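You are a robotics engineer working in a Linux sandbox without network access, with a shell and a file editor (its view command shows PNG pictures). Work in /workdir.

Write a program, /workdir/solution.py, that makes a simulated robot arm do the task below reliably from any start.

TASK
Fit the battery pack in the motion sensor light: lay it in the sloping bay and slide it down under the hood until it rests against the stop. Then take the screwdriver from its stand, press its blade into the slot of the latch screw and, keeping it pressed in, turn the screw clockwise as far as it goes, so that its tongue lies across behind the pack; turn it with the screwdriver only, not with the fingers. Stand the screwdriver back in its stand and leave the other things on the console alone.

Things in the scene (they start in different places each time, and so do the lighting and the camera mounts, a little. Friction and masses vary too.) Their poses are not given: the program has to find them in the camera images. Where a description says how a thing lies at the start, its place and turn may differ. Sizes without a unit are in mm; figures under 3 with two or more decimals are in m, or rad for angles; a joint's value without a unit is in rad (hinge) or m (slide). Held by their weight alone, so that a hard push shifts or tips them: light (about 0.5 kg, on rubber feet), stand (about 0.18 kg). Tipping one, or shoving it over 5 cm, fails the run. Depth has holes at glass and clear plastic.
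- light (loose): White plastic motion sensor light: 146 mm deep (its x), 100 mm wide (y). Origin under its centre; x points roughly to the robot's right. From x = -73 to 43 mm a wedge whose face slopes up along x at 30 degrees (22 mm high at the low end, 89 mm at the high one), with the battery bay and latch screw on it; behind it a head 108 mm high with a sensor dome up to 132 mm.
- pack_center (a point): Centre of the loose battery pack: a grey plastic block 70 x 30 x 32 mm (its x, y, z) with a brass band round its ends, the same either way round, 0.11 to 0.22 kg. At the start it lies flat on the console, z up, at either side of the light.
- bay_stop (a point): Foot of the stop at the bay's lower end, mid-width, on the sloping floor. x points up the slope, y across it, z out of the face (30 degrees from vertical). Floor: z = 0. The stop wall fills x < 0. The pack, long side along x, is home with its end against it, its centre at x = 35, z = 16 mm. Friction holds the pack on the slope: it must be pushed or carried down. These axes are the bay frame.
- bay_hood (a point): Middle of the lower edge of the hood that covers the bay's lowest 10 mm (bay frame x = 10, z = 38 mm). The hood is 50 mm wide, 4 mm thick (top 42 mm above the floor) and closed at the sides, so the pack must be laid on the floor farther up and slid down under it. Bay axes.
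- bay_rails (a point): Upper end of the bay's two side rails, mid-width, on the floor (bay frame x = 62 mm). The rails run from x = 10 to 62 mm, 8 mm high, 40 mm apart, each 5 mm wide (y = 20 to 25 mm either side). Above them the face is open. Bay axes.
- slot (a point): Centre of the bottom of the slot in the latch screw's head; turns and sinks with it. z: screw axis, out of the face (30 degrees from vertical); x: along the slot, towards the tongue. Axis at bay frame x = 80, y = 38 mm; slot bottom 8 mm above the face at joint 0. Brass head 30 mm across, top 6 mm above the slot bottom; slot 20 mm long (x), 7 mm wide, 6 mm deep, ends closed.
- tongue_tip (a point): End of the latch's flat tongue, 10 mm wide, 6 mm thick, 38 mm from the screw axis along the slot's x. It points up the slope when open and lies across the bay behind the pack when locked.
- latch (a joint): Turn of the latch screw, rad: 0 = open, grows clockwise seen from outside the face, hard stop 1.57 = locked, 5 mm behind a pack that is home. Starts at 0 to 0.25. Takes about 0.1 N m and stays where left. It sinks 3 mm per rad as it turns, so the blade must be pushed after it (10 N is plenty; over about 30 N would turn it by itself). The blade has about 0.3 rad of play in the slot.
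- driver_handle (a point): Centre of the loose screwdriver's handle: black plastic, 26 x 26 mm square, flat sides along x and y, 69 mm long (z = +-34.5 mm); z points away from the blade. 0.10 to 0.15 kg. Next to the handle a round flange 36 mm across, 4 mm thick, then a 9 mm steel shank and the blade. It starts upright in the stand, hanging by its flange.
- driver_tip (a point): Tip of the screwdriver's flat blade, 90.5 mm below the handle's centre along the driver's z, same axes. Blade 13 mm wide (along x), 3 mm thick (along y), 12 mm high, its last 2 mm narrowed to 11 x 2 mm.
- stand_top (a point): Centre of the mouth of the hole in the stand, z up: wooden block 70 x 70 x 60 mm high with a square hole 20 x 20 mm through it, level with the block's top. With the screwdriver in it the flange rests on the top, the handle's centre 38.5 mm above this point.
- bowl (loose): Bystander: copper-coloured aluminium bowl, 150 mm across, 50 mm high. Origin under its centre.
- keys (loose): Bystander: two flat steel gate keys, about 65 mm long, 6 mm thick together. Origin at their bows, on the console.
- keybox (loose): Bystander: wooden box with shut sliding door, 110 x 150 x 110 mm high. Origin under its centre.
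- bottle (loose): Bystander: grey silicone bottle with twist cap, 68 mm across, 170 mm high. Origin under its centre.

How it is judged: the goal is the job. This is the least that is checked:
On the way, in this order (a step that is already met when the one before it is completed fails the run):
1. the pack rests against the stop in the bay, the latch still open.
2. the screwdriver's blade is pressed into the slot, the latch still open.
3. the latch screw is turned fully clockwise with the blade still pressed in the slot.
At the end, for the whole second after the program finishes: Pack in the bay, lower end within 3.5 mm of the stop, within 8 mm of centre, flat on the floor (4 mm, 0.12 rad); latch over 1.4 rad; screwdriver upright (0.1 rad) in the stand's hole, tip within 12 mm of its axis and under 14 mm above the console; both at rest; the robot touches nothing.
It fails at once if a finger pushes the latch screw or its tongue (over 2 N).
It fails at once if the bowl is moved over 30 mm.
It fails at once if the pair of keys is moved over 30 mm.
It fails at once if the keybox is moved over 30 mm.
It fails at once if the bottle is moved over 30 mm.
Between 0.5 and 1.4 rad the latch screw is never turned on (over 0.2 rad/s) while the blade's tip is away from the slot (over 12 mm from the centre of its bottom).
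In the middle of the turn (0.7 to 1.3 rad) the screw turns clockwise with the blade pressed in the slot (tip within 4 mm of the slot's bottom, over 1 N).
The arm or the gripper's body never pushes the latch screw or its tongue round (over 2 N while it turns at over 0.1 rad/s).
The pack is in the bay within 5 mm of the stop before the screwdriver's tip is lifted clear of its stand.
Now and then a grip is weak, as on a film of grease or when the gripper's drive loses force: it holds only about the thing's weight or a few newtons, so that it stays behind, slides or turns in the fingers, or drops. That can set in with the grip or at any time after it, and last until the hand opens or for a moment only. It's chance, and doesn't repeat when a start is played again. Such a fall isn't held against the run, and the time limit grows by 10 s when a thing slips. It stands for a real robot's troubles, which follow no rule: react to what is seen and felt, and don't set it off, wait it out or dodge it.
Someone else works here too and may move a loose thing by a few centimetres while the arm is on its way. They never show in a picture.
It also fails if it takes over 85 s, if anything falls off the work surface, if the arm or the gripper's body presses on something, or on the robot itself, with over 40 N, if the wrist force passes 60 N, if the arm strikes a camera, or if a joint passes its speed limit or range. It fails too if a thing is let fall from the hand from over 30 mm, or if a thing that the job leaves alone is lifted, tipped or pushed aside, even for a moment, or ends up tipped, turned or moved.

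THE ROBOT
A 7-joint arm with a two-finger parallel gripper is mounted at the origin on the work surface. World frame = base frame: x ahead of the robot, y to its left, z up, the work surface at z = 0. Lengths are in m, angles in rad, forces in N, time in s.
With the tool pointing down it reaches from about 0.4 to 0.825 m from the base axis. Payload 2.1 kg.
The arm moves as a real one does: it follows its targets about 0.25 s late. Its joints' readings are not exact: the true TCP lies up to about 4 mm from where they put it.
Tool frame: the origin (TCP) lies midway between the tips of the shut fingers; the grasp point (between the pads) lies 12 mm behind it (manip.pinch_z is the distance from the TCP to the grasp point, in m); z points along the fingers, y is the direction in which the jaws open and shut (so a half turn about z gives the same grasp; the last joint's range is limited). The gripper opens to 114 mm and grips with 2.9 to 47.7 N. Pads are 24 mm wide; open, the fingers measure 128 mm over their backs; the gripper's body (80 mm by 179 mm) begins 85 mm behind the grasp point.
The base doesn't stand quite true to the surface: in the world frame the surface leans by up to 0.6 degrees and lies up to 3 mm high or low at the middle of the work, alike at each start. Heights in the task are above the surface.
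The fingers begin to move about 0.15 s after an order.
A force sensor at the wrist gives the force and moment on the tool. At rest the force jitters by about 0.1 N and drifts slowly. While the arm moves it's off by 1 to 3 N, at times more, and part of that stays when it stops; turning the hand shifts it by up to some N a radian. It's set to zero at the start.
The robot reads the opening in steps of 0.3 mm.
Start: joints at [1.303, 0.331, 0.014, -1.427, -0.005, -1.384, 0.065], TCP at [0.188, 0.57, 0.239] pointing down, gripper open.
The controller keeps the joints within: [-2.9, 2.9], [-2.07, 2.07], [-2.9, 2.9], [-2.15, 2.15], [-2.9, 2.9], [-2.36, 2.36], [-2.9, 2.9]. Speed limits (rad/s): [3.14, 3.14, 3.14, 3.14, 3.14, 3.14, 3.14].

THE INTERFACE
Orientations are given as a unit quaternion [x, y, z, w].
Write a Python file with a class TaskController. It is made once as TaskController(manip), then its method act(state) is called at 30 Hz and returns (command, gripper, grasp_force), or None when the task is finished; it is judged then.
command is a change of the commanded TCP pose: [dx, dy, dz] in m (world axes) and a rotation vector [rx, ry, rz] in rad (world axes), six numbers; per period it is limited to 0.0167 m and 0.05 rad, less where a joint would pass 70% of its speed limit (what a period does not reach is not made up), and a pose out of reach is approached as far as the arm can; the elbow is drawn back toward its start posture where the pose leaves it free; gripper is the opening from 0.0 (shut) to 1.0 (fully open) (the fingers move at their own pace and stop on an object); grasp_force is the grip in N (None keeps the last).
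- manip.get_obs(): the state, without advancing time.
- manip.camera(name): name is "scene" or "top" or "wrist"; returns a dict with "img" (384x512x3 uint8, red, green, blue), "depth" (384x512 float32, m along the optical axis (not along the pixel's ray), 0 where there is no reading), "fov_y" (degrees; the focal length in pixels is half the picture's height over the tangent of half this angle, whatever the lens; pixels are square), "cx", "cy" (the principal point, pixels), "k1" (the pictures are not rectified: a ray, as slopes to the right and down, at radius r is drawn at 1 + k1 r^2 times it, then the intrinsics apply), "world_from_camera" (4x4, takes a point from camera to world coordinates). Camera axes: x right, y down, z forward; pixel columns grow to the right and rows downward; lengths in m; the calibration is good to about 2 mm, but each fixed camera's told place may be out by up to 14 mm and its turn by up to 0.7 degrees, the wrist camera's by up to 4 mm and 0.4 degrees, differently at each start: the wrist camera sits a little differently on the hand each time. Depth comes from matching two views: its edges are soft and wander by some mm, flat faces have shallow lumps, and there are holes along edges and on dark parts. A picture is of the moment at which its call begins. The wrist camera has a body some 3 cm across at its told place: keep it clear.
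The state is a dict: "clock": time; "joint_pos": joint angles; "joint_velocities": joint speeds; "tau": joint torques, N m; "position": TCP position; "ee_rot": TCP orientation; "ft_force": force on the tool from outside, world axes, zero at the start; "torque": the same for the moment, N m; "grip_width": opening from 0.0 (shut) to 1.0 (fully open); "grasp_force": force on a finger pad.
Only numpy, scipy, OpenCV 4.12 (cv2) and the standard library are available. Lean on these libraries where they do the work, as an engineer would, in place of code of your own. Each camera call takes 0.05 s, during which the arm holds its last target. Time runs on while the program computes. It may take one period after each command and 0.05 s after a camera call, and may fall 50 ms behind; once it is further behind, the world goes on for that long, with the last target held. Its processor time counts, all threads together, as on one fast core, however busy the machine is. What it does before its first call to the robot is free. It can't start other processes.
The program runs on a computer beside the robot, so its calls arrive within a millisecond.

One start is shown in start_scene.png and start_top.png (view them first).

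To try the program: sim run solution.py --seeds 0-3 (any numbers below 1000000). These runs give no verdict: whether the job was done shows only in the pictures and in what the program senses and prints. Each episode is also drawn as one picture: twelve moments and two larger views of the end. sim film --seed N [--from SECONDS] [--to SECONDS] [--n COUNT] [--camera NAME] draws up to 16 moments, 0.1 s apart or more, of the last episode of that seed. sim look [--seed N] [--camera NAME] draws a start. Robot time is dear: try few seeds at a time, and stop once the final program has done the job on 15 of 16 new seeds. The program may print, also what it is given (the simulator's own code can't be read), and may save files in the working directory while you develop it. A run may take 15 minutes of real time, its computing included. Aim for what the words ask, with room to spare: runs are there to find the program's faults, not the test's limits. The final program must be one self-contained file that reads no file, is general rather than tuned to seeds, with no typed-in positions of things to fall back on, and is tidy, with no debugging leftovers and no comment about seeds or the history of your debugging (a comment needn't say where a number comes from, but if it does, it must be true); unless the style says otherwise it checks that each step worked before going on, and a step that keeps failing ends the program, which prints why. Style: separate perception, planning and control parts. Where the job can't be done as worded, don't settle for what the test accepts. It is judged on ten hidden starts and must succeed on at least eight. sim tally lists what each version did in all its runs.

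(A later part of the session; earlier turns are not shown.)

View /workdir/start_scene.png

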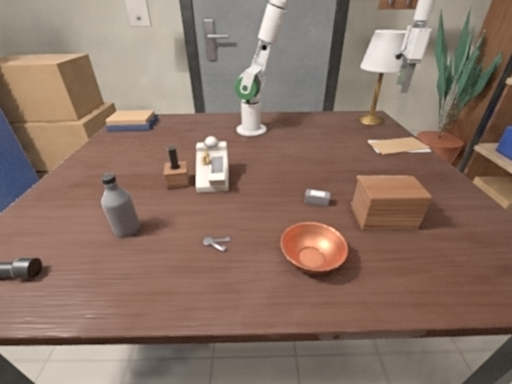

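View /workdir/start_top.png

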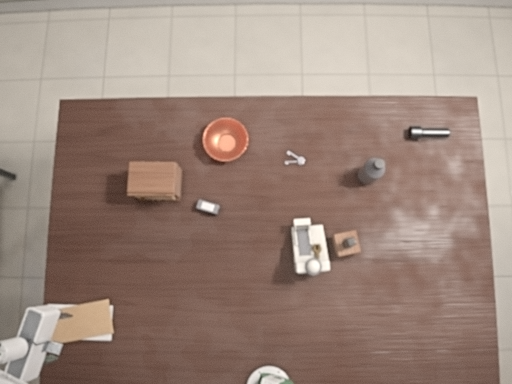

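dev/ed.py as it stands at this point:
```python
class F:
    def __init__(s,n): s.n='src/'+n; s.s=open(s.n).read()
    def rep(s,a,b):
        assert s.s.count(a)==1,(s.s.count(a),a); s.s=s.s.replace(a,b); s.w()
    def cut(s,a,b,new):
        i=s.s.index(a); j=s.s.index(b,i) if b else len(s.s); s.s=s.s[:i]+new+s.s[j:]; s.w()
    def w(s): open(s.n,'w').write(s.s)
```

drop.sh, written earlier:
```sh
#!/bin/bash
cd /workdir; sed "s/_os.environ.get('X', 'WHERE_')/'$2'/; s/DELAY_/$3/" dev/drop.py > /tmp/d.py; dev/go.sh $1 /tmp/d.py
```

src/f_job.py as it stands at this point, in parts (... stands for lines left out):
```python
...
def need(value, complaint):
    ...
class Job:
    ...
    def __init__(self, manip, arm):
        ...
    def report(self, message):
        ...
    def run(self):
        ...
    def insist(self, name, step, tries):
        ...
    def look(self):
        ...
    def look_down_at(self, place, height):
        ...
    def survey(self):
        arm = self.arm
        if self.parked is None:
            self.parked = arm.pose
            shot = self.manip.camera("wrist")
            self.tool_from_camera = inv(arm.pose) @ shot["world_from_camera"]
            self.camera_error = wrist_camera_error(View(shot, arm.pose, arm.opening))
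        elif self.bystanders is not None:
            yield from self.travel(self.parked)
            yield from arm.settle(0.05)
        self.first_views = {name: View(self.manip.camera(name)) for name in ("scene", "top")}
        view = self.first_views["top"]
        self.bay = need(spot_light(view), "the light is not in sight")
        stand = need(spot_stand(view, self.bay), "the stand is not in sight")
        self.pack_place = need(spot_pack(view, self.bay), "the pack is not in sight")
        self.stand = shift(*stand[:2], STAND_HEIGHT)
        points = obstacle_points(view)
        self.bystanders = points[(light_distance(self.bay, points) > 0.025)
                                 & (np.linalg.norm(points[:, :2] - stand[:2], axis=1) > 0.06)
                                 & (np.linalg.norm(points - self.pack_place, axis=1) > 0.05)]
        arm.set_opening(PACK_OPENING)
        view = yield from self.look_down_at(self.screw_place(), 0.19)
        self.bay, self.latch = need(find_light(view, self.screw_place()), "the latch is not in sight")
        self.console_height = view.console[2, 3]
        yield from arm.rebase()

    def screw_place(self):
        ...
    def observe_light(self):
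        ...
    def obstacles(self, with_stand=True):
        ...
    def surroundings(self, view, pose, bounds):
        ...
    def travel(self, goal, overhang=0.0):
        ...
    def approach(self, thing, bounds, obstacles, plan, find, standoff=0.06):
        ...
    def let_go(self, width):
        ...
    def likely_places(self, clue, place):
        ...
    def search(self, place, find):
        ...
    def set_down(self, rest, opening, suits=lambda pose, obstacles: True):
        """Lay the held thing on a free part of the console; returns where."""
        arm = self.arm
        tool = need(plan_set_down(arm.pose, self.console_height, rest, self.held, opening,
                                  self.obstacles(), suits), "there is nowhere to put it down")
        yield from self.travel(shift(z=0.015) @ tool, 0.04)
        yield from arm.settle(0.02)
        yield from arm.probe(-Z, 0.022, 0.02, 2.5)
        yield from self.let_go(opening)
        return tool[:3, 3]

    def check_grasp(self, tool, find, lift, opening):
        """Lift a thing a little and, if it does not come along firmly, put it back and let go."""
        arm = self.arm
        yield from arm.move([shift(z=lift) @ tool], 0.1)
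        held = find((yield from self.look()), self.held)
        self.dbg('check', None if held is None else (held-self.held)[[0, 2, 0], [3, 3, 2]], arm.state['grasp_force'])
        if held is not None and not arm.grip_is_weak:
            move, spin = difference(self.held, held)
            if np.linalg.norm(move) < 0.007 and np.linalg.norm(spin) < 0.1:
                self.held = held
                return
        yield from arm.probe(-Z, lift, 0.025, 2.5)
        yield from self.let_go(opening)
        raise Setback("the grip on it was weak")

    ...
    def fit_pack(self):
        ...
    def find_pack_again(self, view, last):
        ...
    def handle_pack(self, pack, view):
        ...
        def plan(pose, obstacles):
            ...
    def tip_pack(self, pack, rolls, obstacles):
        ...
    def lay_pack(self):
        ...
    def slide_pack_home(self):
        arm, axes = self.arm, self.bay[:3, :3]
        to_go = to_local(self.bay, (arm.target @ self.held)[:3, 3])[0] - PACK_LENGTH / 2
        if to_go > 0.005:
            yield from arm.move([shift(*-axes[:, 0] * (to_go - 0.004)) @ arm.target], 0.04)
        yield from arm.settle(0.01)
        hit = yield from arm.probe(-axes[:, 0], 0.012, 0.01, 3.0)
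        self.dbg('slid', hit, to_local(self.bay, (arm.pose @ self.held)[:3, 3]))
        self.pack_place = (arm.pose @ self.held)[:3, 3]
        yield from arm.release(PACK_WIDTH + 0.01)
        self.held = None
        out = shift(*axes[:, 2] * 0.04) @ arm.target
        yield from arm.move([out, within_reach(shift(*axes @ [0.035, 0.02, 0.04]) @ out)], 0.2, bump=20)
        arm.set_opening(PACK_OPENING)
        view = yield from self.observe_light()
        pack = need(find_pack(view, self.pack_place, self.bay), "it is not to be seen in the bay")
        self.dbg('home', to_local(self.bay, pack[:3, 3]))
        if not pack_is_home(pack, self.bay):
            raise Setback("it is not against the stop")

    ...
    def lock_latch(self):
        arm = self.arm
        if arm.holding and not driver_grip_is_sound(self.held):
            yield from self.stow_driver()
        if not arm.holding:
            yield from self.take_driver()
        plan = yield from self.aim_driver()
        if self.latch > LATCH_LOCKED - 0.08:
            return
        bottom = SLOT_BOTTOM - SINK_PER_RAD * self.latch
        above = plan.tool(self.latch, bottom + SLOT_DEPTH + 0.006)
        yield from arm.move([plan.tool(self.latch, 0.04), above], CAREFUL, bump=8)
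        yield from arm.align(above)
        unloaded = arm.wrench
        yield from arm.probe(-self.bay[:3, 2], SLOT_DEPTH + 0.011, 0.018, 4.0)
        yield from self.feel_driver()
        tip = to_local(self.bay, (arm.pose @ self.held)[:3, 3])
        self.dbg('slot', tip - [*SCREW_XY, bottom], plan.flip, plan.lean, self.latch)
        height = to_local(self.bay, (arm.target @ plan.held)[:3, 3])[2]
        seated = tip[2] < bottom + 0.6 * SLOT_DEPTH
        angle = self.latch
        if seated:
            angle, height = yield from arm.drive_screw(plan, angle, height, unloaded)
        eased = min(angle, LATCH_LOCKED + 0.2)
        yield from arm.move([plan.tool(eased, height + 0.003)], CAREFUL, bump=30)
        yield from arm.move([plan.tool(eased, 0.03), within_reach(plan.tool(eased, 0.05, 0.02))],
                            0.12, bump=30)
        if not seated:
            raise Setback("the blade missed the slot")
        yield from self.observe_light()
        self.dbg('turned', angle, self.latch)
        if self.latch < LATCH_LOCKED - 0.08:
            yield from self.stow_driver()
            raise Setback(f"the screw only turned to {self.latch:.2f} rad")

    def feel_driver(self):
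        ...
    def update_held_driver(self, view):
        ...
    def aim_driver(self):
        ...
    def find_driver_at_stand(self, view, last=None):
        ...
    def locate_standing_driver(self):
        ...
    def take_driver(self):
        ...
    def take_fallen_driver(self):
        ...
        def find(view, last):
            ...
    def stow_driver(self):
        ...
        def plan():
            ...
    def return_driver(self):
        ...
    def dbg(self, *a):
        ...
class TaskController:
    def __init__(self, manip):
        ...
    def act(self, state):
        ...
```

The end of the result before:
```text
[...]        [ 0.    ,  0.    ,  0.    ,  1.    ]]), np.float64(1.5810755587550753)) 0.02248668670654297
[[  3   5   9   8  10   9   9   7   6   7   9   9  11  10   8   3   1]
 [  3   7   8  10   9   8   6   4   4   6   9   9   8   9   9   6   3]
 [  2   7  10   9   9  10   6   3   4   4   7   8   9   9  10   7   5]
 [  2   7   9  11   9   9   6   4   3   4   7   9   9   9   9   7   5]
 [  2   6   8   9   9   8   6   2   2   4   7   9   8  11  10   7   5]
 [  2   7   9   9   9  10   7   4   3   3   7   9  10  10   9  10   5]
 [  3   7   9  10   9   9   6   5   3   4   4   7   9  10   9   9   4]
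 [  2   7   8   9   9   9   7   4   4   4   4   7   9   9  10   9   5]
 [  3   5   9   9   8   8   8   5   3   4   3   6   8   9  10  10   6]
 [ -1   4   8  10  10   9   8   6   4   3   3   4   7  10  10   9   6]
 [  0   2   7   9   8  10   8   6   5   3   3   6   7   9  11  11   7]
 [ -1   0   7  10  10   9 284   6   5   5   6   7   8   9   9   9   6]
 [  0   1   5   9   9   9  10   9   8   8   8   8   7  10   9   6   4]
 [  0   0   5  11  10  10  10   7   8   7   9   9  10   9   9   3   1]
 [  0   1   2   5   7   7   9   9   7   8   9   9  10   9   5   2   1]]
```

```bash
cd /workdir; python3 - <<'E'
import sys,re;sys.path.insert(0,'dev')
from ed import F
f=F('f_job.py')
f.rep('''        view = yield from self.look_down_at(self.screw_place(), 0.19)
        self.bay, self.latch = need(find_light(view, self.screw_place()), "the latch is not in sight")
        self.console_height = view.console[2, 3]
''','''        yield from self.travel(viewpoint(self.screw_place(), 0.19))
        view = yield from self.observe_light()
        self.console_height = (view.console @ shift(*to_local(view.console, self.screw_place())[:2]))[2, 3]
''')
f.rep("        self.dbg('turned', angle, self.latch)\n","        self.report(f\"the latch is seen at {self.latch:.2f} rad\")\n")
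f.cut("    def dbg(","class TaskController","\n")
f.s=re.sub(r" *self\.dbg\(.*\n","",f.s);f.w()
f.rep("hit = yield from arm.probe","yield from arm.probe")
E
dev/drop.sh 19-20 lay_pack 2.6;  dev/drop.sh 21 aim_driver 2.0; cat src/d_plan.py src/e_ctrl.py
```

```bash
cd /workdir; cat src/f_job.py
```

```text
seed 19: ran (79.88 s, 0.06 s of it while the program computed)
  peaks (forces smoothed over 0.04 s; joint_speed as a share of its limit): {'wrist_N': 9.04, 'joint_speed': 0.54}
  printed:
      3.2 s  find the things: done
     12.1 s  fit the pack: it slipped out of the fingers
     18.4 s  moving the pack to where it can be turned over
     25.0 s  turning the pack over
     40.2 s  fit the pack: the grip on it was weak
     52.3 s  fit the pack: done
     70.1 s  the latch is seen at 1.55 rad
     70.1 s  lock the latch: done
     78.5 s  put the screwdriver back: done
seed 20: ran (17.4 s)
  peaks (forces smoothed over 0.04 s; joint_speed as a share of its limit): {'wrist_N': 2.79, 'joint_speed': 0.44}; upsets: ['pack was moved 26 mm at 1.0 s']
  printed:
      3.2 s  find the things: done
     11.6 s  fit the pack: it slipped out of the fingers
     13.5 s  fit the pack: there is no room for the hand
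     14.4 s  fit the pack: there is no room for the hand
     14.8 s  fit the pack: there is no room for the hand
     15.2 s  fit the pack: there is no room for the hand
     15.6 s  fit the pack: there is no room for the hand
     16.1 s  fit the pack: there is no room for the hand
     16.1 s  giving up: could not fit the pack in 7 tries; last, there is no room for the hand
seed 19 drawn, picture: /workdir/pics/film_60_19.png
seed 20 drawn, picture: /workdir/pics/film_60_20.png
2 run
seed 21: ran (74.2 s)
  peaks (forces smoothed over 0.04 s; joint_speed as a share of its limit): {'wrist_N': 11.5, 'joint_speed': 0.49}
  printed:
      3.3 s  find the things: done
     15.4 s  fit the pack: done
     24.8 s  lock the latch: it slipped out of the fingers
     28.1 s  picking up the screwdriver to re-lay it
     31.9 s  lock the latch: it slipped out of the fingers
     34.5 s  picking up the screwdriver
     65.5 s  the latch is seen at 1.58 rad
     65.5 s  lock the latch: done
     72.8 s  put the screwdriver back: done
seed 21 drawn, picture: /workdir/pics/film_61_21.png
1 run
# ======================================================================================
# Planning
# ======================================================================================

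PERIOD = 1 / 30
SHOULDER_HEIGHT, UPPER_ARM, FOREARM, WRIST_OFFSET, HAND = 0.2136, 0.475, 0.4515, 0.0361, 0.3402
USABLE_ELBOW, USABLE_WRIST, USABLE_TWIST = (0.42, 2.1), 2.3, 2.8
GRASP_DEPTH = 0.012             # from the TCP back to the grasp point
FINGERTIP_LIFT = 0.013          # above the pack's underside, so as to clear the bay's rails
DRIVER_GRASP_HEIGHT = 0.080     # above the blade's tip
DRIVER_GRASP_TILT = 0.17        # lets the wrist camera see the blade past the flange
PACK_OPENING, END_OPENING, DRIVER_OPENING, LYING_OPENING = 0.046, 0.088, 0.056, 0.042
SIDE_ROLLS = [turn(X, np.pi / 2), turn(X, -np.pi / 2)]
PACK_AT_REST = shift(z=PACK_HEIGHT / 2)
DRIVER_AT_REST = frame([0, -HANDLE_CENTRE, 0.0155], Y, Z)
LAY_PLACE = 0.052               # bay x at which the pack's centre is laid down, clear of the hood


def arm_angles(poses):
    """Elbow bend, wrist bend and last joint's angle at each tool pose, with the elbow up."""
    poses = np.reshape(poses, (-1, 4, 4))
    approach = poses[:, :3, 2]
    centre = poses[:, :3, 3] - HAND * approach - SHOULDER_HEIGHT * Z
    hinge = unit(np.cross(Z, centre))
    for _ in range(3):
        wrist = centre + WRIST_OFFSET * hinge
        span = np.linalg.norm(wrist, axis=1)
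        bend = (span ** 2 - UPPER_ARM ** 2 - FOREARM ** 2) / (2 * UPPER_ARM * FOREARM)
        elbow = np.arccos(bend.clip(-1, 1))
        pitch = np.arccos(wrist[:, 2] / span) + np.arctan2(
            UPPER_ARM * np.sin(elbow), FOREARM + UPPER_ARM * np.cos(elbow))
        forearm = np.sin(pitch)[:, None] * unit(wrist * [1, 1, 0]) + np.cos(pitch)[:, None] * Z
        hinge = unit(np.cross(forearm, approach))
    jaws = -poses[:, :3, 1]
    twist = np.arctan2((np.cross(hinge, jaws) * approach).sum(1), (hinge * jaws).sum(1))
    return elbow, np.arccos((forearm * approach).sum(1).clip(-1, 1)), twist


def reachable(poses):
    elbow, wrist, twist = arm_angles(poses)
    return bool(np.all((elbow > USABLE_ELBOW[0]) & (elbow < USABLE_ELBOW[1])
                       & (wrist < USABLE_WRIST) & (np.abs(twist) < USABLE_TWIST)))


def to_coordinates(pose):
    """Position, tilt vector and heading. Blending these never winds the last joint past its end."""
    axis = np.cross(-Z, pose[:3, 2])
    tilt = axis * np.arccos(np.clip(-pose[2, 2], -1, 1)) / (np.linalg.norm(axis) + 1e-12)
    side = Rotation.from_rotvec(-tilt).apply(pose[:3, 0])
    bearing = np.arctan2(pose[1, 3], pose[0, 3])
    heading = bearing + (np.arctan2(side[1], side[0]) - bearing + np.pi) % (2 * np.pi) - np.pi
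    return np.array([*pose[:3, 3], *tilt[:2], heading])


def to_poses(coordinates):
    c = np.reshape(coordinates, (-1, 6))
    rotation = Rotation.from_rotvec(c[:, 3:] * [1, 1, 0]) * Rotation.from_rotvec(c[:, 5:] * Z)
    poses = np.tile(np.eye(4), (len(c), 1, 1))
    poses[:, :3, :3], poses[:, :3, 3] = rotation.as_matrix() @ DOWN[:3, :3], c[:, :3]
    return poses


def trajectory(waypoints, speed, spin=1.35, joint_speed=1.7):
    """One pose per period through the waypoints, with the corners and both ends eased."""
    corners = np.array([to_coordinates(pose) for pose in waypoints])
    fine = np.vstack([np.linspace(a, b, 12, endpoint=False)
                      for a, b in zip(corners, corners[1:])] + [corners[-1:]])
    steps = np.diff(fine, axis=0)
    joints = np.abs(np.diff(np.unwrap(arm_angles(to_poses(fine))))).max(0)
    durations = np.max([np.linalg.norm(steps[:, :3], axis=1) / speed,
                        np.linalg.norm(steps[:, 3:], axis=1) / spin, joints / joint_speed], axis=0)
    times = np.r_[0, np.cumsum(durations + 1e-6)]
    ease = int(np.clip(times[-1] / PERIOD / 4, 2, 4))
    ticks = np.arange(-ease, times[-1] / PERIOD + ease + 1) * PERIOD
    samples = np.column_stack([np.interp(ticks, times, column) for column in fine.T])
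    return to_poses(ndimage.uniform_filter1d(samples, 2 * ease + 1, axis=0, mode="nearest"))[1:]


def within_reach(pose):
    """The pose, stood as much more upright as the arm's reach requires."""
    coordinates = to_coordinates(pose)
    for share in np.linspace(1, 0, 11):
        pose = to_poses(coordinates * [1, 1, 1, share, share, 1])[0]
        if reachable(pose):
            break
    return pose


def route(start, goal, obstacles, overhang):
    """Waypoints over the obstacles to the goal, for a load that hangs so far below the TCP."""
    a, b = start[:2, 3], goal[:2, 3]
    along = ((obstacles[:, :2] - a) @ (b - a) / ((b - a) @ (b - a) + 1e-9)).clip(0, 1)
    aside = np.linalg.norm(obstacles[:, :2] - a - along[:, None] * (b - a), axis=1)
    cruise = max(obstacles[aside < 0.085, 2].max(initial=0.02) + overhang + 0.025,
                 obstacles[aside < 0.15, 2].max(initial=0.0) - 0.03)
    raised = [within_reach(shift(z=cruise - pose[2, 3]) @ pose)
              for pose in (start, goal) if pose[2, 3] < cruise]
    return raised + [goal]


def viewpoint(target, height):
    """Tool pose, pointing down, that shows the target ahead of the fingers."""
    heading = np.arctan2(target[1], target[0])
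    radius = np.clip(np.hypot(*target[:2]) - 0.03, 0.36, 0.78)
    return turn(Z, heading) @ shift(radius, 0, height) @ DOWN


def clearance(tool, opening, obstacles):
    """Least distance between the obstacles and the hand, on its way in along its own axis."""
    local = to_local(tool, obstacles)
    local[:, 1] = np.abs(local[:, 1])
    finger = box((-FINGER_HALF_WIDTH, FINGER_HALF_WIDTH),
                 (opening / 2, opening / 2 + FINGER_THICKNESS), (-0.1, 0))
    return min(box_distance(local, part).min(initial=1.0) for part in [finger, *HAND_BOXES])


def best_grasp(candidates, opening, obstacles, enough=0.015, least=0.004):
    """Of (tool pose, cost) pairs, the reachable pose that best trades cost against room."""
    best, best_cost = None, np.inf
    for tool, cost in sorted(candidates, key=lambda candidate: candidate[1]):
        if cost >= best_cost:
            break
        if reachable([tool, tool @ shift(z=-0.05)]) and to_world(tool, HAND_CORNERS)[:, 2].min() > 0.02:
            room = clearance(tool, opening, obstacles)
            cost += 200 * max(enough - room, 0)
            if room > least and cost < best_cost:
                best, best_cost = tool, cost
    return best


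def twist_cost(tool, present=None):
    """Cost of winding the last joint from its middle, or from where it is at the present pose."""
    return 0.15 * abs(arm_angles(tool)[2][0] - (0 if present is None else arm_angles(present)[2][0]))


def pack_in_bay(bay, x, y=0.0, lift=0.0):
    """Pose of the pack at a place in the bay, turned so the wrist camera is on the low side."""
    return bay @ shift(x, y, PACK_HEIGHT / 2 + lift) @ turn(Z, np.pi)


def pack_is_home(pack, bay):
    local = inv(bay) @ pack
    gap, aside, lift = local[:3, 3] - [PACK_LENGTH / 2, 0, PACK_HEIGHT / 2]
    return -0.006 < gap < 0.002 and abs(aside) < 0.007 and abs(lift) < 0.003 and local[2, 2] > np.cos(0.08)


def pack_is_in_bay(pack, bay):
    """Whether it lies on the floor between the rails, so that it only needs sliding down."""
    local = inv(bay) @ pack
    error = np.abs(local[:3, 3] - [0.05, 0, PACK_HEIGHT / 2])
    return bool(np.all(error < [0.025, 0.007, 0.004]) and min(local[2, 2], abs(local[0, 0])) > 0.985)


def pack_grip_suits_bay(held, bay):
    """Whether, held so, the pack can go home with the fingers clear of the rails, hood and latch."""
    grip = inv(held)
    lowest = grip[2, 3] - FINGER_HALF_WIDTH * abs(grip[2, 0]) + PACK_HEIGHT / 2
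    tilt = np.arcsin(-grip[0, 2])
    return (0.009 < lowest < 0.026 and abs(grip[0, 3]) < 0.011 and -0.7 < tilt < 0.28 and reachable(
        [pack_in_bay(bay, x, lift=z) @ grip for x, z in ((PACK_LENGTH / 2, 0), (LAY_PLACE, 0.04))]))


def plan_pack_grasp(pack, bay, obstacles):
    """Tool pose across the pack's width that also works in the bay, and the pack's pose in it."""
    candidates = []
    for tilt in (0.0, -0.15, 0.15, -0.3, -0.45, -0.6):
        tip = FINGERTIP_LIFT + FINGER_HALF_WIDTH * abs(np.sin(tilt)) - PACK_HEIGHT / 2
        for along in (0.0, 0.008, -0.008):
            grip = shift(along, 0, tip) @ turn(Y, tilt) @ DOWN
            if pack_grip_suits_bay(inv(grip), bay):
                for flip in (0, np.pi):
                    tool = pack @ turn(Z, flip) @ grip
                    candidates.append((tool, abs(tilt) + 30 * abs(along) + twist_cost(tool)))
    return best_grasp(candidates, PACK_OPENING, obstacles)


def plan_pack_end_grasp(pack, obstacles):
    """Tool pose that takes the pack by its two ends."""
    tools = [(pack @ turn(Z, side) @ turn(Y, tilt) @ DOWN, abs(tilt))
             for side, tilt in product((np.pi / 2, -np.pi / 2), (0.0, -0.3, 0.3, -0.55, 0.55))]
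    return best_grasp([(tool, cost + twist_cost(tool)) for tool, cost in tools], END_OPENING, obstacles)


def plan_tipping_grasp(rolled, opening, obstacles):
    """Tool pose halfway between upright and a level z axis, so the hand can bring that axis up."""
    lean = unit(rolled[:3, 2] + Z)
    tools = [frame(rolled[:3, 3], -lean, side * rolled[:3, 2]) for side in (1, -1)]
    return best_grasp([(tool, twist_cost(tool)) for tool in tools], opening, obstacles)


def can_tip_either_way(pack, obstacles):
    return all(plan_tipping_grasp(pack @ roll, END_OPENING, obstacles) is not None
               for roll in SIDE_ROLLS)


def plan_set_down(present, console_height, rest, held, opening, obstacles, suits):
    """Tool pose that lays the held thing down on a near, free and well reachable spot.

    `rest` is the thing's preferred resting pose in axes whose x points away from the robot.
    `suits(pose, obstacles)` tells whether the next step can be done with it lying so."""
    spots = [turn(Z, bearing) @ shift(radius, 0, console_height)
             for bearing, radius in product(np.arange(-0.9, 0.91, 0.1), (0.46, 0.53, 0.6))]
    places = np.array([spot[:2, 3] for spot in spots])
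    room = cKDTree(obstacles[:, :2]).query(places)[0]
    costs = np.linalg.norm(places - present[:2, 3], axis=1) + 5 * np.maximum(0.18 - room, 0)
    for index in np.argsort(costs):
        if room[index] < 0.1:
            continue
        inward = (spots[index][:3, 3] - obstacles) * [1, 1, 0]
        crowded = (obstacles + 0.02 * unit(inward))[np.linalg.norm(inward, axis=1) < 0.3]
        poses = [spots[index] @ turn(Z, angle) @ rest for angle in (0, np.pi, 0.5, -0.5, 2.6, -2.6)]
        tools = [pose @ inv(held) for pose in poses if suits(pose, crowded)]
        tool = best_grasp([(tool, twist_cost(tool, present)) for tool in tools], opening, crowded)
        if tool is not None:
            return tool
    return None


def held_pose(tool, thing):
    """A thing's pose in the tool frame, half turned if need be so that its x is the tool's."""
    held = inv(tool) @ thing
    return held if held[0, 0] >= 0 else held @ turn(Z, np.pi)


def driver_grip(tilt=DRIVER_GRASP_TILT):
    """Tool pose in the screwdriver's frame."""
    return shift(z=DRIVER_GRASP_HEIGHT) @ turn(Y, tilt) @ DOWN @ shift(z=GRASP_DEPTH)


# Grips on a lying screwdriver: slanted ones let the hand stand it up, steep ones only move it.
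SLANTED_GRIPS = [shift(0.007, 0, 0.008) @ driver_grip(tilt) for tilt in (0.8, 0.92)]
STEEP_GRIPS = [shift(0.008, 0, along) @ driver_grip(tilt) @ turn(Z, flip)
               for along, tilt, flip in product((0.008, 0.025), (1.2, 1.57, 1.9), (0, np.pi))]


def driver_grip_is_sound(held):
    """Whether the screwdriver still sits in the fingers well enough to work with."""
    grip = inv(held)
    tilt, slid = np.arcsin(-grip[0, 2]), (grip - driver_grip())[2, 3]
    return 0.05 < tilt < 0.4 and -0.02 < slid < 0.018


def plan_driver_grasp(driver, obstacles):
    tools = [driver @ turn(Z, k * np.pi / 2) @ driver_grip() for k in range(4)]
    return best_grasp([(tool, twist_cost(tool)) for tool in tools], DRIVER_OPENING, obstacles)


@dataclass
class ScrewPlan:
    """How the screwdriver stands in the slot: which way round, and how far it leans upright."""
    bay: np.ndarray
    held: np.ndarray
    flip: float
    lean: float

    def tool(self, angle, height, aside=0.0):
        """Tool pose with the blade turned to a latch angle and its tip at a height over the face."""
        driver = self.bay @ shift(*SCREW_XY, height) @ turn(Y, self.lean) @ turn(Z, self.flip - angle)
        return driver @ inv(self.held) @ shift(-aside)


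def plan_screw(bay, held, blade_along_x, latch):
    """The least leaning way of holding the blade in the slot that allows the whole turn."""
    held = held if blade_along_x else held @ turn(Z, np.pi / 2)
    for lean, flip in product(np.radians(np.arange(0, 16, 2.5)), (0, np.pi)):
        plan = ScrewPlan(bay, held, flip, lean)
        poses = [plan.tool(angle, 0.03) for angle in np.linspace(latch, TURN_LIMIT, 16)]
        if reachable(poses) and np.abs(np.diff(arm_angles(poses)[2])).max() < 1:
            return plan
    return None


def plan_lying_driver_grasp(driver, grips, obstacles):
    tools = [driver @ grip for grip in grips]
    return best_grasp([(tool, 1 + tool[2, 2] + twist_cost(tool)) for tool in tools],
                      LYING_OPENING, obstacles)


def can_stand_up(driver, obstacles):
    return plan_lying_driver_grasp(driver, SLANTED_GRIPS, obstacles) is not None


def plan_driver_return(stand, held, obstacles):
    """Tool pose with the screwdriver hanging in its stand."""
    tools = [stand @ shift(z=-FLANGE_Z[0]) @ turn(Z, k * np.pi / 6) @ inv(held) for k in range(12)]
    tools = [tool for tool in tools if reachable(shift(z=0.09) @ tool)]
    return best_grasp([(tool, twist_cost(tool)) for tool in tools], DRIVER_OPENING, obstacles)


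# ======================================================================================
# Control
# ======================================================================================
# Every motion is a generator that yields one pose change per period.

FAST, CAREFUL = 0.4, 0.08
PACK_GRIP, DRIVER_GRIP = 35.0, 45.0
BUMP_FORCE = 12.0
SENSOR_SETBACK = 0.19   # from the TCP back to the point about which the wrist gives the moment


class Setback(Exception):
    """A step did not work out; it may be tried again."""


class Failure(Exception):
    """The job cannot be finished."""


class Arm:
    def __init__(self):
        self.state = self.target = None
        self.gripper, self.grip_force = 1.0, PACK_GRIP
        self.held_width = self.lost_at = None
        self.losses = 0
        self.poses, self.wrenches = deque(maxlen=4), deque(maxlen=3)

    def sense(self, state):
        self.state = state
        pose = shift(*state["position"])
        pose[:3, :3] = Rotation.from_quat(state["ee_rot"]).as_matrix()
        self.poses.append(pose)
        self.wrenches.append(np.r_[state["ft_force"], state["torque"]])
        if self.target is None:
            self.target = pose

    @property
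    def pose(self):
        return self.poses[-1]

    @property
    def wrench(self):
        return np.mean(self.wrenches, axis=0)

    @property
    def opening(self):
        return self.state["grip_width"] * FULL_OPENING

    @property
    def holding(self):
        return self.held_width is not None

    @property
    def grip_is_weak(self):
        return self.state["grasp_force"] < 0.7 * self.grip_force

    def step(self, pose):
        """One period towards a pose, watching whatever is held."""
        move, spin = difference(self.target, pose)
        share = 1 / max(1, np.linalg.norm(move) / 0.016, np.linalg.norm(spin) / 0.048)
        target = turn(spin, share) @ self.target
        target[:3, 3] = self.target[:3, 3] + move * share
        self.target = target
        yield np.r_[move, spin] * share
        if self.holding and self.opening < self.held_width - 0.008:
            self.held_width, self.lost_at = None, self.pose[:3, 3]
            self.losses += 1
            raise Setback("it slipped out of the fingers")

    def wait(self, seconds):
        for _ in range(round(seconds / PERIOD)):
            yield from self.step(self.target)

    def halt(self):
        """Take back the distance by which the target runs ahead of the arm."""
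        pose = self.pose
        while apart(self.target, pose) > 1e-6:
            yield from self.step(pose)

    def settle(self, creep=0.004):
        """Wait until the arm is slower than `creep` (m/s)."""
        yield from self.wait(0.2)
        for _ in range(40):
            move, spin = difference(self.poses[0], self.pose)
            if np.linalg.norm(move) + 0.1 * np.linalg.norm(spin) < creep * 3 * PERIOD:
                break
            yield from self.step(self.target)

    def rebase(self):
        """At rest in free space, take the measured pose as the commanded one."""
        yield from self.settle()
        self.target = self.pose

    def move(self, waypoints, speed=FAST, bump=BUMP_FORCE):
        before = self.wrench[:3]
        for pose in trajectory([self.target, *waypoints], speed):
            yield from self.step(pose)
            if np.linalg.norm(self.wrench[:3] - before) > bump:
                yield from self.halt()
                raise Setback("the hand bumped into something")

    def align(self, pose):
        """After a move to this pose, make up for any part of it that the arm left out."""
        yield from self.settle()
        if apart(self.pose, pose) > 0.0015:
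            yield from self.rebase()
            yield from self.move([pose], CAREFUL)
            yield from self.settle()

    def probe(self, direction, distance, speed, force):
        """Go straight until something pushes back with `force`; tells whether it did."""
        start, before = self.target, self.wrench[:3]
        for travel in np.arange(PERIOD, distance / speed + 0.35, PERIOD) * speed:
            yield from self.step(shift(*direction * min(travel, distance)) @ start)
            if (before - self.wrenches[-1][:3]) @ direction > force:
                lead = (self.target - self.pose)[:3, 3] @ direction
                yield from self.step(shift(*-direction * max(lead - 0.001, 0)) @ self.target)
                return True
        return False

    def set_opening(self, width):
        self.held_width = None
        self.gripper = min(width / FULL_OPENING, 1.0)

    def release(self, width):
        self.set_opening(width)
        for _ in range(30):
            yield from self.step(self.target)
            if self.opening > min(width, FULL_OPENING) - 0.002:
                break

    def grasp(self, width, force):
        """Shut the fingers and check that they hold something of this width."""
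        self.gripper, self.grip_force = 0.0, force
        yield from self.wait(0.25)
        widths = deque(maxlen=4)
        for _ in range(60):
            widths.append(self.opening)
            if len(widths) == 4 and np.ptp(widths) < 0.0004 and self.state["grasp_force"] > 0.5:
                break
            yield from self.step(self.target)
        if abs(self.opening - width) > 0.005:
            raise Setback(f"the fingers shut to {self.opening * 1000:.0f} mm")
        self.held_width = self.opening

    def drive_screw(self, plan, angle, height, unloaded, press=8.0, stop_torque=0.11):
        """Turn the blade clockwise, pressing after the screw, until the screw's stop is felt.

        `unloaded` is the wrench from before the blade touched. Returns the blade's last angle
        and height."""
        axes = plan.bay[:3, :3]
        give = np.zeros(3)
        torques = []
        for _ in range(round(8 / PERIOD)):
            wrench = self.wrench - unloaded
            force = wrench[:3] @ axes
            excess = np.r_[force[:2] - force[:2].clip(-2, 2), force[2] - press]
            give += (excess * 0.001).clip(-0.008, 0.008) * PERIOD
            if torques or force[2] > 0.6 * press:
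                lever = self.pose[:3, :3] @ (plan.held[:3, 3] + Z * SENSOR_SETBACK)
                torques.append((wrench[3:] - np.cross(lever, wrench[:3])) @ axes[:, 2])
                advance = (0.9 if angle < LATCH_LOCKED + 0.3 else 0.35) * PERIOD
                angle += advance
                height -= SINK_PER_RAD * advance * (0.3 < angle < LATCH_LOCKED + 0.3)
                # The sensor drifts as the hand turns, so the stop shows as a rise over the recent past.
                rise = torques[-1] - np.median(torques[-45:])
                if angle > TURN_LIMIT or (angle > LATCH_LOCKED + 0.4 and rise > stop_torque):
                    break
            if give[2] < -0.03:
                break
            yield from self.step(shift(*axes @ give) @ plan.tool(angle, height))
        return angle, height + give[2]
```

```text
# ======================================================================================
# The job
# ======================================================================================


def need(value, complaint):
    if value is None:
        raise Setback(complaint)
    return value


class Job:
    """Each step starts from what is seen and held, so it can be repeated after a setback."""

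    def __init__(self, manip, arm):
        self.manip, self.arm = manip, arm
        self.camera_error = self.tool_from_camera = self.parked = self.first_views = None
        self.bay = self.latch = self.stand = self.pack_place = None
        self.bystanders = None      # rough points of everything else on the console
        self.console_height = 0.0
        self.held = None            # pose of the held thing in the tool frame
        self.blade_vote = 0.0       # summed evidence of which way the held blade lies

    def report(self, message):
        print(f"{self.arm.state['clock']:5.1f} s  {message}")

    def run(self):
        try:
            yield from self.insist("find the things", self.survey, 3)
            yield from self.insist("fit the pack", self.fit_pack, 7)
            try:
                yield from self.insist("lock the latch", self.lock_latch, 6)
            except Failure as failure:
                self.report(f"giving up: {failure}")
            yield from self.insist("put the screwdriver back", self.return_driver, 5)
        except Failure as failure:
            self.report(f"giving up: {failure}")

    def insist(self, name, step, tries):
        for _ in range(tries):
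            try:
                yield from step()
                self.report(f"{name}: done")
                return
            except Setback as setback:
                reason = str(setback)
                self.report(f"{name}: {reason}")
        raise Failure(f"could not {name} in {tries} tries; last, {reason}")

    # ---- Looking and getting about

    def look(self):
        yield from self.arm.settle(0.02)
        shot = self.manip.camera("wrist")
        tool = shot["world_from_camera"] @ inv(self.tool_from_camera)
        return View(shot, tool, self.arm.opening, self.camera_error)

    def look_down_at(self, place, height):
        yield from self.travel(viewpoint(place, height))
        return (yield from self.look())

    def survey(self):
        arm = self.arm
        if self.parked is None:
            self.parked = arm.pose
            shot = self.manip.camera("wrist")
            self.tool_from_camera = inv(arm.pose) @ shot["world_from_camera"]
            self.camera_error = wrist_camera_error(View(shot, arm.pose, arm.opening))
        elif self.bystanders is not None:
            yield from self.travel(self.parked)
            yield from arm.settle(0.05)
        self.first_views = {name: View(self.manip.camera(name)) for name in ("scene", "top")}
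        view = self.first_views["top"]
        self.bay = need(spot_light(view), "the light is not in sight")
        stand = need(spot_stand(view, self.bay), "the stand is not in sight")
        self.pack_place = need(spot_pack(view, self.bay), "the pack is not in sight")
        self.stand = shift(*stand[:2], STAND_HEIGHT)
        points = obstacle_points(view)
        self.bystanders = points[(light_distance(self.bay, points) > 0.025)
                                 & (np.linalg.norm(points[:, :2] - stand[:2], axis=1) > 0.06)
                                 & (np.linalg.norm(points - self.pack_place, axis=1) > 0.05)]
        arm.set_opening(PACK_OPENING)
        yield from self.travel(viewpoint(self.screw_place(), 0.19))
        view = yield from self.observe_light()
        self.console_height = (view.console @ shift(*to_local(view.console, self.screw_place())[:2]))[2, 3]
        yield from arm.rebase()

    def screw_place(self):
        return to_world(self.bay, np.r_[SCREW_XY, SLOT_BOTTOM])

    def observe_light(self):
        """Update the light's pose from here or, if the hand hides the screw, from near by."""
        start = self.arm.target
        for offset in (None, (-0.035, 0), (0, 0.04), (0, -0.04)):
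            if offset:
                yield from self.arm.move([within_reach(shift(z=0.04) @ start @ shift(*offset))], 0.2)
            view = yield from self.look()
            found = find_light(view, self.screw_place())
            if found:
                self.bay, self.latch = found
                return view
        raise Setback("the latch is not in sight")

    def obstacles(self, with_stand=True):
        parts = [self.bystanders, to_world(self.bay, LIGHT_SURFACE)]
        if with_stand:
            driver = box_surface(DRIVER_BOX) - Z * FLANGE_Z[0]
            parts.append(to_world(self.stand, np.vstack([box_surface(STAND_BOX), driver])))
        return np.vstack(parts)

    def surroundings(self, view, pose, bounds):
        """Obstacles near a thing that is about to be taken, without the thing itself."""
        known = self.obstacles()
        points = np.vstack([obstacle_points(view), known[view.misses(known)]])
        points = points[(light_distance(self.bay, points) > 0.008)
                        & (box_distance(to_local(pose, points), bounds) > 0.009)]
        points = np.vstack([points, to_world(self.bay, LIGHT_SURFACE)])
        return points[np.linalg.norm(points[:, :2] - pose[:2, 3], axis=1) < 0.3]

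    def travel(self, goal, overhang=0.0):
        yield from self.arm.move(route(self.arm.target, goal, self.obstacles(), overhang))

    def approach(self, thing, bounds, obstacles, plan, find, standoff=0.06):
        """Bring the open hand round a thing, looking again on the way in case it was moved.

        `plan` gives the tool pose for the thing's pose and `find` that pose in a view.
        Returns both poses."""
        for _ in range(3):
            tool = need(plan(thing, obstacles), "there is no room for the hand")
            yield from self.arm.move([within_reach(tool @ shift(z=-standoff - 0.05)),
                                      tool @ shift(z=-standoff)])
            view = yield from self.look()
            before, thing = thing, need(find(view, thing), "lost sight of it")
            move, spin = difference(before, thing)
            if np.linalg.norm(move) < 0.006 and np.linalg.norm(spin) < 0.12:
                tool = thing @ inv(before) @ tool
                yield from self.arm.move([tool @ shift(z=-0.8 * standoff), tool], 0.12, bump=8)
                yield from self.arm.settle(0.02)
                return tool, thing
            obstacles = np.vstack([obstacles[view.misses(obstacles)],
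                                   self.surroundings(view, thing, bounds)])
            yield from self.arm.move([within_reach(tool @ shift(z=-standoff - 0.05))])
        raise Setback("it does not keep still")

    def let_go(self, width):
        """Open the hand and draw it back along the fingers."""
        self.held = None
        yield from self.arm.release(width)
        if self.arm.pose[2, 3] < 0.15:
            yield from self.arm.move([within_reach(self.arm.target @ shift(z=-0.04))], 0.2, bump=25)

    def likely_places(self, clue, place):
        if clue == "last known":
            return [place]
        if clue == "light":
            return [self.screw_place()]
        if clue == "top":
            yield from self.travel(self.parked)
            yield from self.arm.settle(0.1)
        return spot_newcomers(View(self.manip.camera(clue)), self.first_views[clue], self.bay)

    def search(self, place, find):
        """Pose and view of a thing that should be at a place, unless it was lost from the hand."""
        fell, self.arm.lost_at = self.arm.lost_at, None
        place, height = place if fell is None else fell, 0.17
        if fell is not None and fell[2] > 0.1:
            # Look wide, and farther out: the light's face throws what lands on it that way.
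            place, height = fell + 0.06 * unit(fell * [1, 1, 0]), 0.25
        for clue in ("last known", "scene", "top", "light"):
            for near in (yield from self.likely_places(clue, place)):
                view = yield from self.look_down_at(near, height)
                self.bay, self.latch = find_light(view, self.screw_place()) or (self.bay, self.latch)
                thing = find(view, near, self.bay)
                if thing is not None and np.linalg.norm((thing[:3, 3] - near)[:2]) > 0.12:
                    view = yield from self.look_down_at(thing[:3, 3], 0.2)
                    thing = find(view, thing[:3, 3], self.bay)
                if thing is not None:
                    return thing, view
            height = 0.2
        raise Setback("it is nowhere to be seen")

    def set_down(self, rest, opening, suits=lambda pose, obstacles: True):
        """Lay the held thing on a free part of the console; returns where."""
        arm = self.arm
        tool = need(plan_set_down(arm.pose, self.console_height, rest, self.held, opening,
                                  self.obstacles(), suits), "there is nowhere to put it down")
        yield from self.travel(shift(z=0.015) @ tool, 0.04)
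        yield from arm.settle(0.02)
        yield from arm.probe(-Z, 0.022, 0.02, 2.5)
        yield from self.let_go(opening)
        return tool[:3, 3]

    def check_grasp(self, tool, find, lift, opening):
        """Lift a thing a little and, if it does not come along firmly, put it back and let go."""
        arm = self.arm
        yield from arm.move([shift(z=lift) @ tool], 0.1)
        held = find((yield from self.look()), self.held)
        if held is not None and not arm.grip_is_weak:
            move, spin = difference(self.held, held)
            if np.linalg.norm(move) < 0.007 and np.linalg.norm(spin) < 0.1:
                self.held = held
                return
        yield from arm.probe(-Z, lift, 0.025, 2.5)
        yield from self.let_go(opening)
        raise Setback("the grip on it was weak")

    # ---- The pack

    def fit_pack(self):
        arm = self.arm
        if arm.holding and arm.opening > PACK_OPENING:
            self.pack_place = yield from self.set_down(PACK_AT_REST, END_OPENING)
        for _ in range(5):
            if arm.holding:
                break
            if self.held is not None:
                yield from self.let_go(PACK_OPENING)
            arm.set_opening(PACK_OPENING)
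            pack, view = yield from self.search(self.pack_place, find_pack)
            self.pack_place = pack[:3, 3]
            if pack_is_home(pack, self.bay):
                return
            yield from self.handle_pack(pack, view)
        need(self.held, "it will not lie so that it can be taken")
        if not pack_is_in_bay(arm.pose @ self.held, self.bay):
            yield from self.lay_pack()
        yield from self.slide_pack_home()

    def find_pack_again(self, view, last):
        pack = find_pack(view, last[:3, 3], self.bay)
        if pack is None:
            return None
        self.pack_place = pack[:3, 3]
        return pack if pack[:3, 0] @ last[:3, 0] > 0 else pack @ turn(Z, np.pi)

    def handle_pack(self, pack, view):
        """Take the pack ready for the bay or, if it does not lie right for that, re-lay it."""
        arm = self.arm
        obstacles = self.surroundings(view, pack, PACK_BOX)
        on_console = pack[2, 3] < self.console_height + 0.04 and not pack_is_in_bay(pack, self.bay)
        if abs(pack[2, 0]) > 0.95:
            yield from self.tip_pack(pack, [turn(X, k * np.pi / 2) for k in range(4)], obstacles)
            return
        upright = arm.losses == 0 or pack_is_in_bay(pack, self.bay) or shows_label(view, pack)
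        if on_console and not upright and can_tip_either_way(pack, obstacles):
            yield from self.tip_pack(pack, SIDE_ROLLS, obstacles)
            return
        by_width = plan_pack_grasp(pack, self.bay, obstacles) is not None

        def plan(pose, obstacles):
            return (plan_pack_grasp(pose, self.bay, obstacles) if by_width
                    else plan_pack_end_grasp(pose, obstacles))

        opening = PACK_OPENING if by_width else END_OPENING
        arm.set_opening(opening)
        tool, pack = yield from self.approach(pack, PACK_BOX, obstacles, plan, self.find_pack_again)
        self.held = held_pose(tool, pack)
        yield from arm.grasp(PACK_WIDTH if by_width else PACK_LENGTH, PACK_GRIP)
        if not upright:
            self.report("moving the pack to where it can be turned over")
            self.pack_place = yield from self.set_down(PACK_AT_REST, opening, can_tip_either_way)
        elif not by_width:
            self.report("moving the pack to where the hand has room")
            self.pack_place = yield from self.set_down(PACK_AT_REST, opening)
        elif on_console:
            yield from self.check_grasp(tool, find_held_pack, 0.015, PACK_OPENING)

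    def tip_pack(self, pack, rolls, obstacles):
        """Give the pack a quarter turn, bringing up the side with the label if one is seen."""
        arm = self.arm
        width = PACK_WIDTH if abs(pack[2, 0]) > 0.95 else PACK_LENGTH
        opening = width + 0.018
        ways = [(pack @ roll, plan_tipping_grasp(pack @ roll, opening, obstacles)) for roll in rolls]
        ways = [way for way in ways if way[1] is not None][:2]
        need(ways or None, "no room to turn it over")
        self.report("turning the pack over")
        arm.set_opening(opening)
        for rolled, tool in ways:
            yield from self.travel(tool @ shift(z=-0.09), 0.04)
            if shows_label((yield from self.look()), rolled):
                break
        yield from arm.move([tool], 0.12, bump=8)
        yield from arm.settle(0.02)
        self.held = inv(tool) @ rolled
        yield from arm.grasp(width, PACK_GRIP)
        self.pack_place = yield from self.set_down(PACK_AT_REST, opening)

    def lay_pack(self):
        arm = self.arm
        beside = pack_in_bay(self.bay, 0.055, -0.02, 0.055) @ inv(self.held)
        yield from self.travel(within_reach(beside), 0.03)
        view = yield from self.observe_light()
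        held = find_held_pack(view, self.held)
        self.held = self.held if held is None else held
        if held is None or not pack_grip_suits_bay(held, self.bay):
            self.pack_place = yield from self.set_down(PACK_AT_REST, PACK_OPENING)
            raise Setback("it had shifted in the fingers")
        grip, normal = inv(self.held), self.bay[:3, 2]
        yield from arm.move([pack_in_bay(self.bay, LAY_PLACE, 0, lift) @ grip for lift in (0.04, 0.012)],
                            CAREFUL, bump=8)
        yield from arm.probe(-normal, 0.016, 0.015, 2.5)
        if not pack_is_in_bay(arm.pose @ self.held, self.bay):
            raise Setback("it came down on something other than the bay's floor")
        yield from arm.move([shift(*normal * 0.002) @ arm.target], CAREFUL)

    def slide_pack_home(self):
        arm, axes = self.arm, self.bay[:3, :3]
        to_go = to_local(self.bay, (arm.target @ self.held)[:3, 3])[0] - PACK_LENGTH / 2
        if to_go > 0.005:
            yield from arm.move([shift(*-axes[:, 0] * (to_go - 0.004)) @ arm.target], 0.04)
        yield from arm.settle(0.01)
        yield from arm.probe(-axes[:, 0], 0.012, 0.01, 3.0)
        self.pack_place = (arm.pose @ self.held)[:3, 3]
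        yield from arm.release(PACK_WIDTH + 0.01)
        self.held = None
        out = shift(*axes[:, 2] * 0.04) @ arm.target
        yield from arm.move([out, within_reach(shift(*axes @ [0.035, 0.02, 0.04]) @ out)], 0.2, bump=20)
        arm.set_opening(PACK_OPENING)
        view = yield from self.observe_light()
        pack = need(find_pack(view, self.pack_place, self.bay), "it is not to be seen in the bay")
        if not pack_is_home(pack, self.bay):
            raise Setback("it is not against the stop")

    # ---- The screwdriver

    def lock_latch(self):
        arm = self.arm
        if arm.holding and not driver_grip_is_sound(self.held):
            yield from self.stow_driver()
        if not arm.holding:
            yield from self.take_driver()
        plan = yield from self.aim_driver()
        if self.latch > LATCH_LOCKED - 0.08:
            return
        bottom = SLOT_BOTTOM - SINK_PER_RAD * self.latch
        above = plan.tool(self.latch, bottom + SLOT_DEPTH + 0.006)
        yield from arm.move([plan.tool(self.latch, 0.04), above], CAREFUL, bump=8)
        yield from arm.align(above)
        unloaded = arm.wrench
        yield from arm.probe(-self.bay[:3, 2], SLOT_DEPTH + 0.011, 0.018, 4.0)
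        yield from self.feel_driver()
        tip = to_local(self.bay, (arm.pose @ self.held)[:3, 3])
        height = to_local(self.bay, (arm.target @ plan.held)[:3, 3])[2]
        seated = tip[2] < bottom + 0.6 * SLOT_DEPTH
        angle = self.latch
        if seated:
            angle, height = yield from arm.drive_screw(plan, angle, height, unloaded)
        eased = min(angle, LATCH_LOCKED + 0.2)
        yield from arm.move([plan.tool(eased, height + 0.003)], CAREFUL, bump=30)
        yield from arm.move([plan.tool(eased, 0.03), within_reach(plan.tool(eased, 0.05, 0.02))],
                            0.12, bump=30)
        if not seated:
            raise Setback("the blade missed the slot")
        yield from self.observe_light()
        self.report(f"the latch is seen at {self.latch:.2f} rad")
        if self.latch < LATCH_LOCKED - 0.08:
            yield from self.stow_driver()
            raise Setback(f"the screw only turned to {self.latch:.2f} rad")

    def feel_driver(self):
        """Look at how the screwdriver sits in the fingers now."""
        view = yield from self.look()
        self.update_held_driver(view)
        return view

    def update_held_driver(self, view):
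        held = find_held_driver(view, self.held)
        self.held = self.held if held is None else held
        return held is not None

    def aim_driver(self):
        """Bring the screwdriver near the screw and plan the turn from what is seen there."""
        plan = plan_screw(self.bay, self.held, self.blade_vote > 0, self.latch)
        if plan is not None:
            yield from self.travel(within_reach(plan.tool(self.latch, 0.05, 0.02)), 0.075)
            view = yield from self.observe_light()
            seen = self.update_held_driver(view)
            self.blade_vote += blade_evidence(view, self.held)
            plan = plan_screw(self.bay, self.held, self.blade_vote > 0, self.latch)
            if seen and plan is not None and driver_grip_is_sound(self.held):
                return plan
        yield from self.stow_driver()
        raise Setback("the screwdriver had shifted in the fingers")

    def find_driver_at_stand(self, view, last=None):
        stand = find_stand(view, self.stand[:3, 3])
        self.stand = self.stand if stand is None else stand
        driver = find_standing_driver(view, self.stand)
        if driver is None or last is None:
            return driver
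        return max((driver @ turn(Z, k * np.pi / 2) for k in range(4)),
                   key=lambda pose: pose[:3, 0] @ last[:3, 0])

    def locate_standing_driver(self):
        """The screwdriver in its stand, and a view of it; if it fell, it is stood there first."""
        if self.held is not None:
            yield from self.let_go(DRIVER_OPENING)
        self.arm.set_opening(DRIVER_OPENING)
        fell = self.arm.lost_at
        if fell is None or np.linalg.norm((fell - self.stand[:3, 3])[:2]) < 0.04:
            for height in (0.19, 0.22):
                view = yield from self.look_down_at(self.stand[:3, 3], height)
                driver = self.find_driver_at_stand(view)
                if driver is not None:
                    self.arm.lost_at = None
                    return driver, view
        yield from self.take_fallen_driver()
        yield from self.stow_driver()
        view = yield from self.look_down_at(self.stand[:3, 3], 0.19)
        return need(self.find_driver_at_stand(view), "it does not stand in the stand"), view

    def take_driver(self):
        arm = self.arm
        driver, view = yield from self.locate_standing_driver()
        obstacles = self.surroundings(view, driver, DRIVER_BOX)
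        tool, driver = yield from self.approach(driver, DRIVER_BOX, obstacles, plan_driver_grasp,
                                                self.find_driver_at_stand, standoff=0.075)
        self.held = inv(tool) @ driver
        self.held = max((self.held @ turn(Z, k * np.pi / 2) for k in range(4)), key=lambda h: h[0, 0])
        yield from arm.grasp(HANDLE_WIDTH, DRIVER_GRIP)
        yield from self.check_grasp(tool, find_held_driver, 0.03, DRIVER_OPENING)
        yield from arm.move([shift(z=0.09) @ tool], 0.2)
        self.blade_vote = blade_evidence((yield from self.feel_driver()), self.held)

    def take_fallen_driver(self):
        """Take the lying screwdriver with a slanted grip, first re-laying it if it needs that."""
        arm = self.arm
        place = self.stand[:3, 3]

        def find(view, last):
            # The view from above was the more exact one; this one only tells if it was moved.
            again = find_lying_driver(view, last[:3, 3], self.bay)
            return last if again is None or apart(again, last) < 0.015 else again

        for _ in range(3):
            arm.set_opening(LYING_OPENING)
            driver, view = yield from self.search(place, find_lying_driver)
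            arm.lost_at = to_world(driver, Z * HANDLE_CENTRE)     # where to look, should this fail
            obstacles = self.surroundings(view, driver, DRIVER_BOX)
            slanted = can_stand_up(driver, obstacles)
            grips = SLANTED_GRIPS if slanted else STEEP_GRIPS
            self.report("picking up the screwdriver" + ("" if slanted else " to re-lay it"))
            tool, driver = yield from self.approach(
                driver, DRIVER_BOX, obstacles,
                lambda pose, obstacles: plan_lying_driver_grasp(pose, grips, obstacles), find)
            self.held = inv(tool) @ driver
            yield from arm.grasp(HANDLE_WIDTH, DRIVER_GRIP)
            arm.lost_at = None
            if slanted:
                return
            place = yield from self.set_down(DRIVER_AT_REST, LYING_OPENING, can_stand_up)
        raise Setback("the screwdriver will not lie so that it can be stood up")

    def stow_driver(self):
        """Hang the held screwdriver in its stand; returns a view of it there."""
        arm = self.arm

        def plan():
            return need(plan_driver_return(self.stand, self.held, self.obstacles(False)),
                        "the stand cannot be reached with this grip")

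        overhang = np.linalg.norm(self.held[:3, 3]) + 0.007
        yield from self.travel(shift(z=0.095) @ plan() @ shift(-0.03), overhang)
        view = yield from self.feel_driver()
        stand = find_stand(view, self.stand[:3, 3])
        if stand is None:
            yield from arm.move([within_reach(shift(z=0.04) @ arm.target @ shift(-0.03))], 0.2)
            stand = find_stand((yield from self.feel_driver()), self.stand[:3, 3])
        self.stand = self.stand if stand is None else stand
        tool = plan()
        above = shift(z=FLANGE_Z[0] + 0.006) @ tool
        yield from arm.move([shift(z=0.02) @ above, above], 0.12, bump=8)
        yield from arm.align(above)
        yield from self.feel_driver()
        if np.linalg.norm(to_local(self.stand, (arm.pose @ self.held)[:3, 3])[:2]) > 0.003:
            raise Setback("the screwdriver turned in the fingers")
        if (yield from arm.probe(-Z, 0.016, 0.025, 3.0)):
            yield from arm.move([shift(z=0.02) @ above], CAREFUL, bump=30)
            raise Setback("the blade missed the stand's hole")
        yield from arm.move([shift(z=0.006) @ tool], CAREFUL)
        yield from arm.probe(-Z, 0.012, 0.015, 2.5)
        yield from arm.release(DRIVER_OPENING)
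        self.held = None
        out = arm.target @ shift(z=-0.06)
        yield from arm.move([out, within_reach(shift(z=0.03) @ out)], 0.2, bump=20)
        return (yield from self.look())

    def return_driver(self):
        if not self.arm.holding:
            yield from self.locate_standing_driver()
            return
        view = yield from self.stow_driver()
        need(self.find_driver_at_stand(view), "it does not stand in the stand")


class TaskController:
    def __init__(self, manip):
        self.arm = Arm()
        self.job = Job(manip, self.arm)
        self.steps = self.job.run()

    def act(self, state):
        self.arm.sense(state)
        command = next(self.steps, None)
        return None if command is None else (command, self.arm.gripper, self.arm.grip_force)
```

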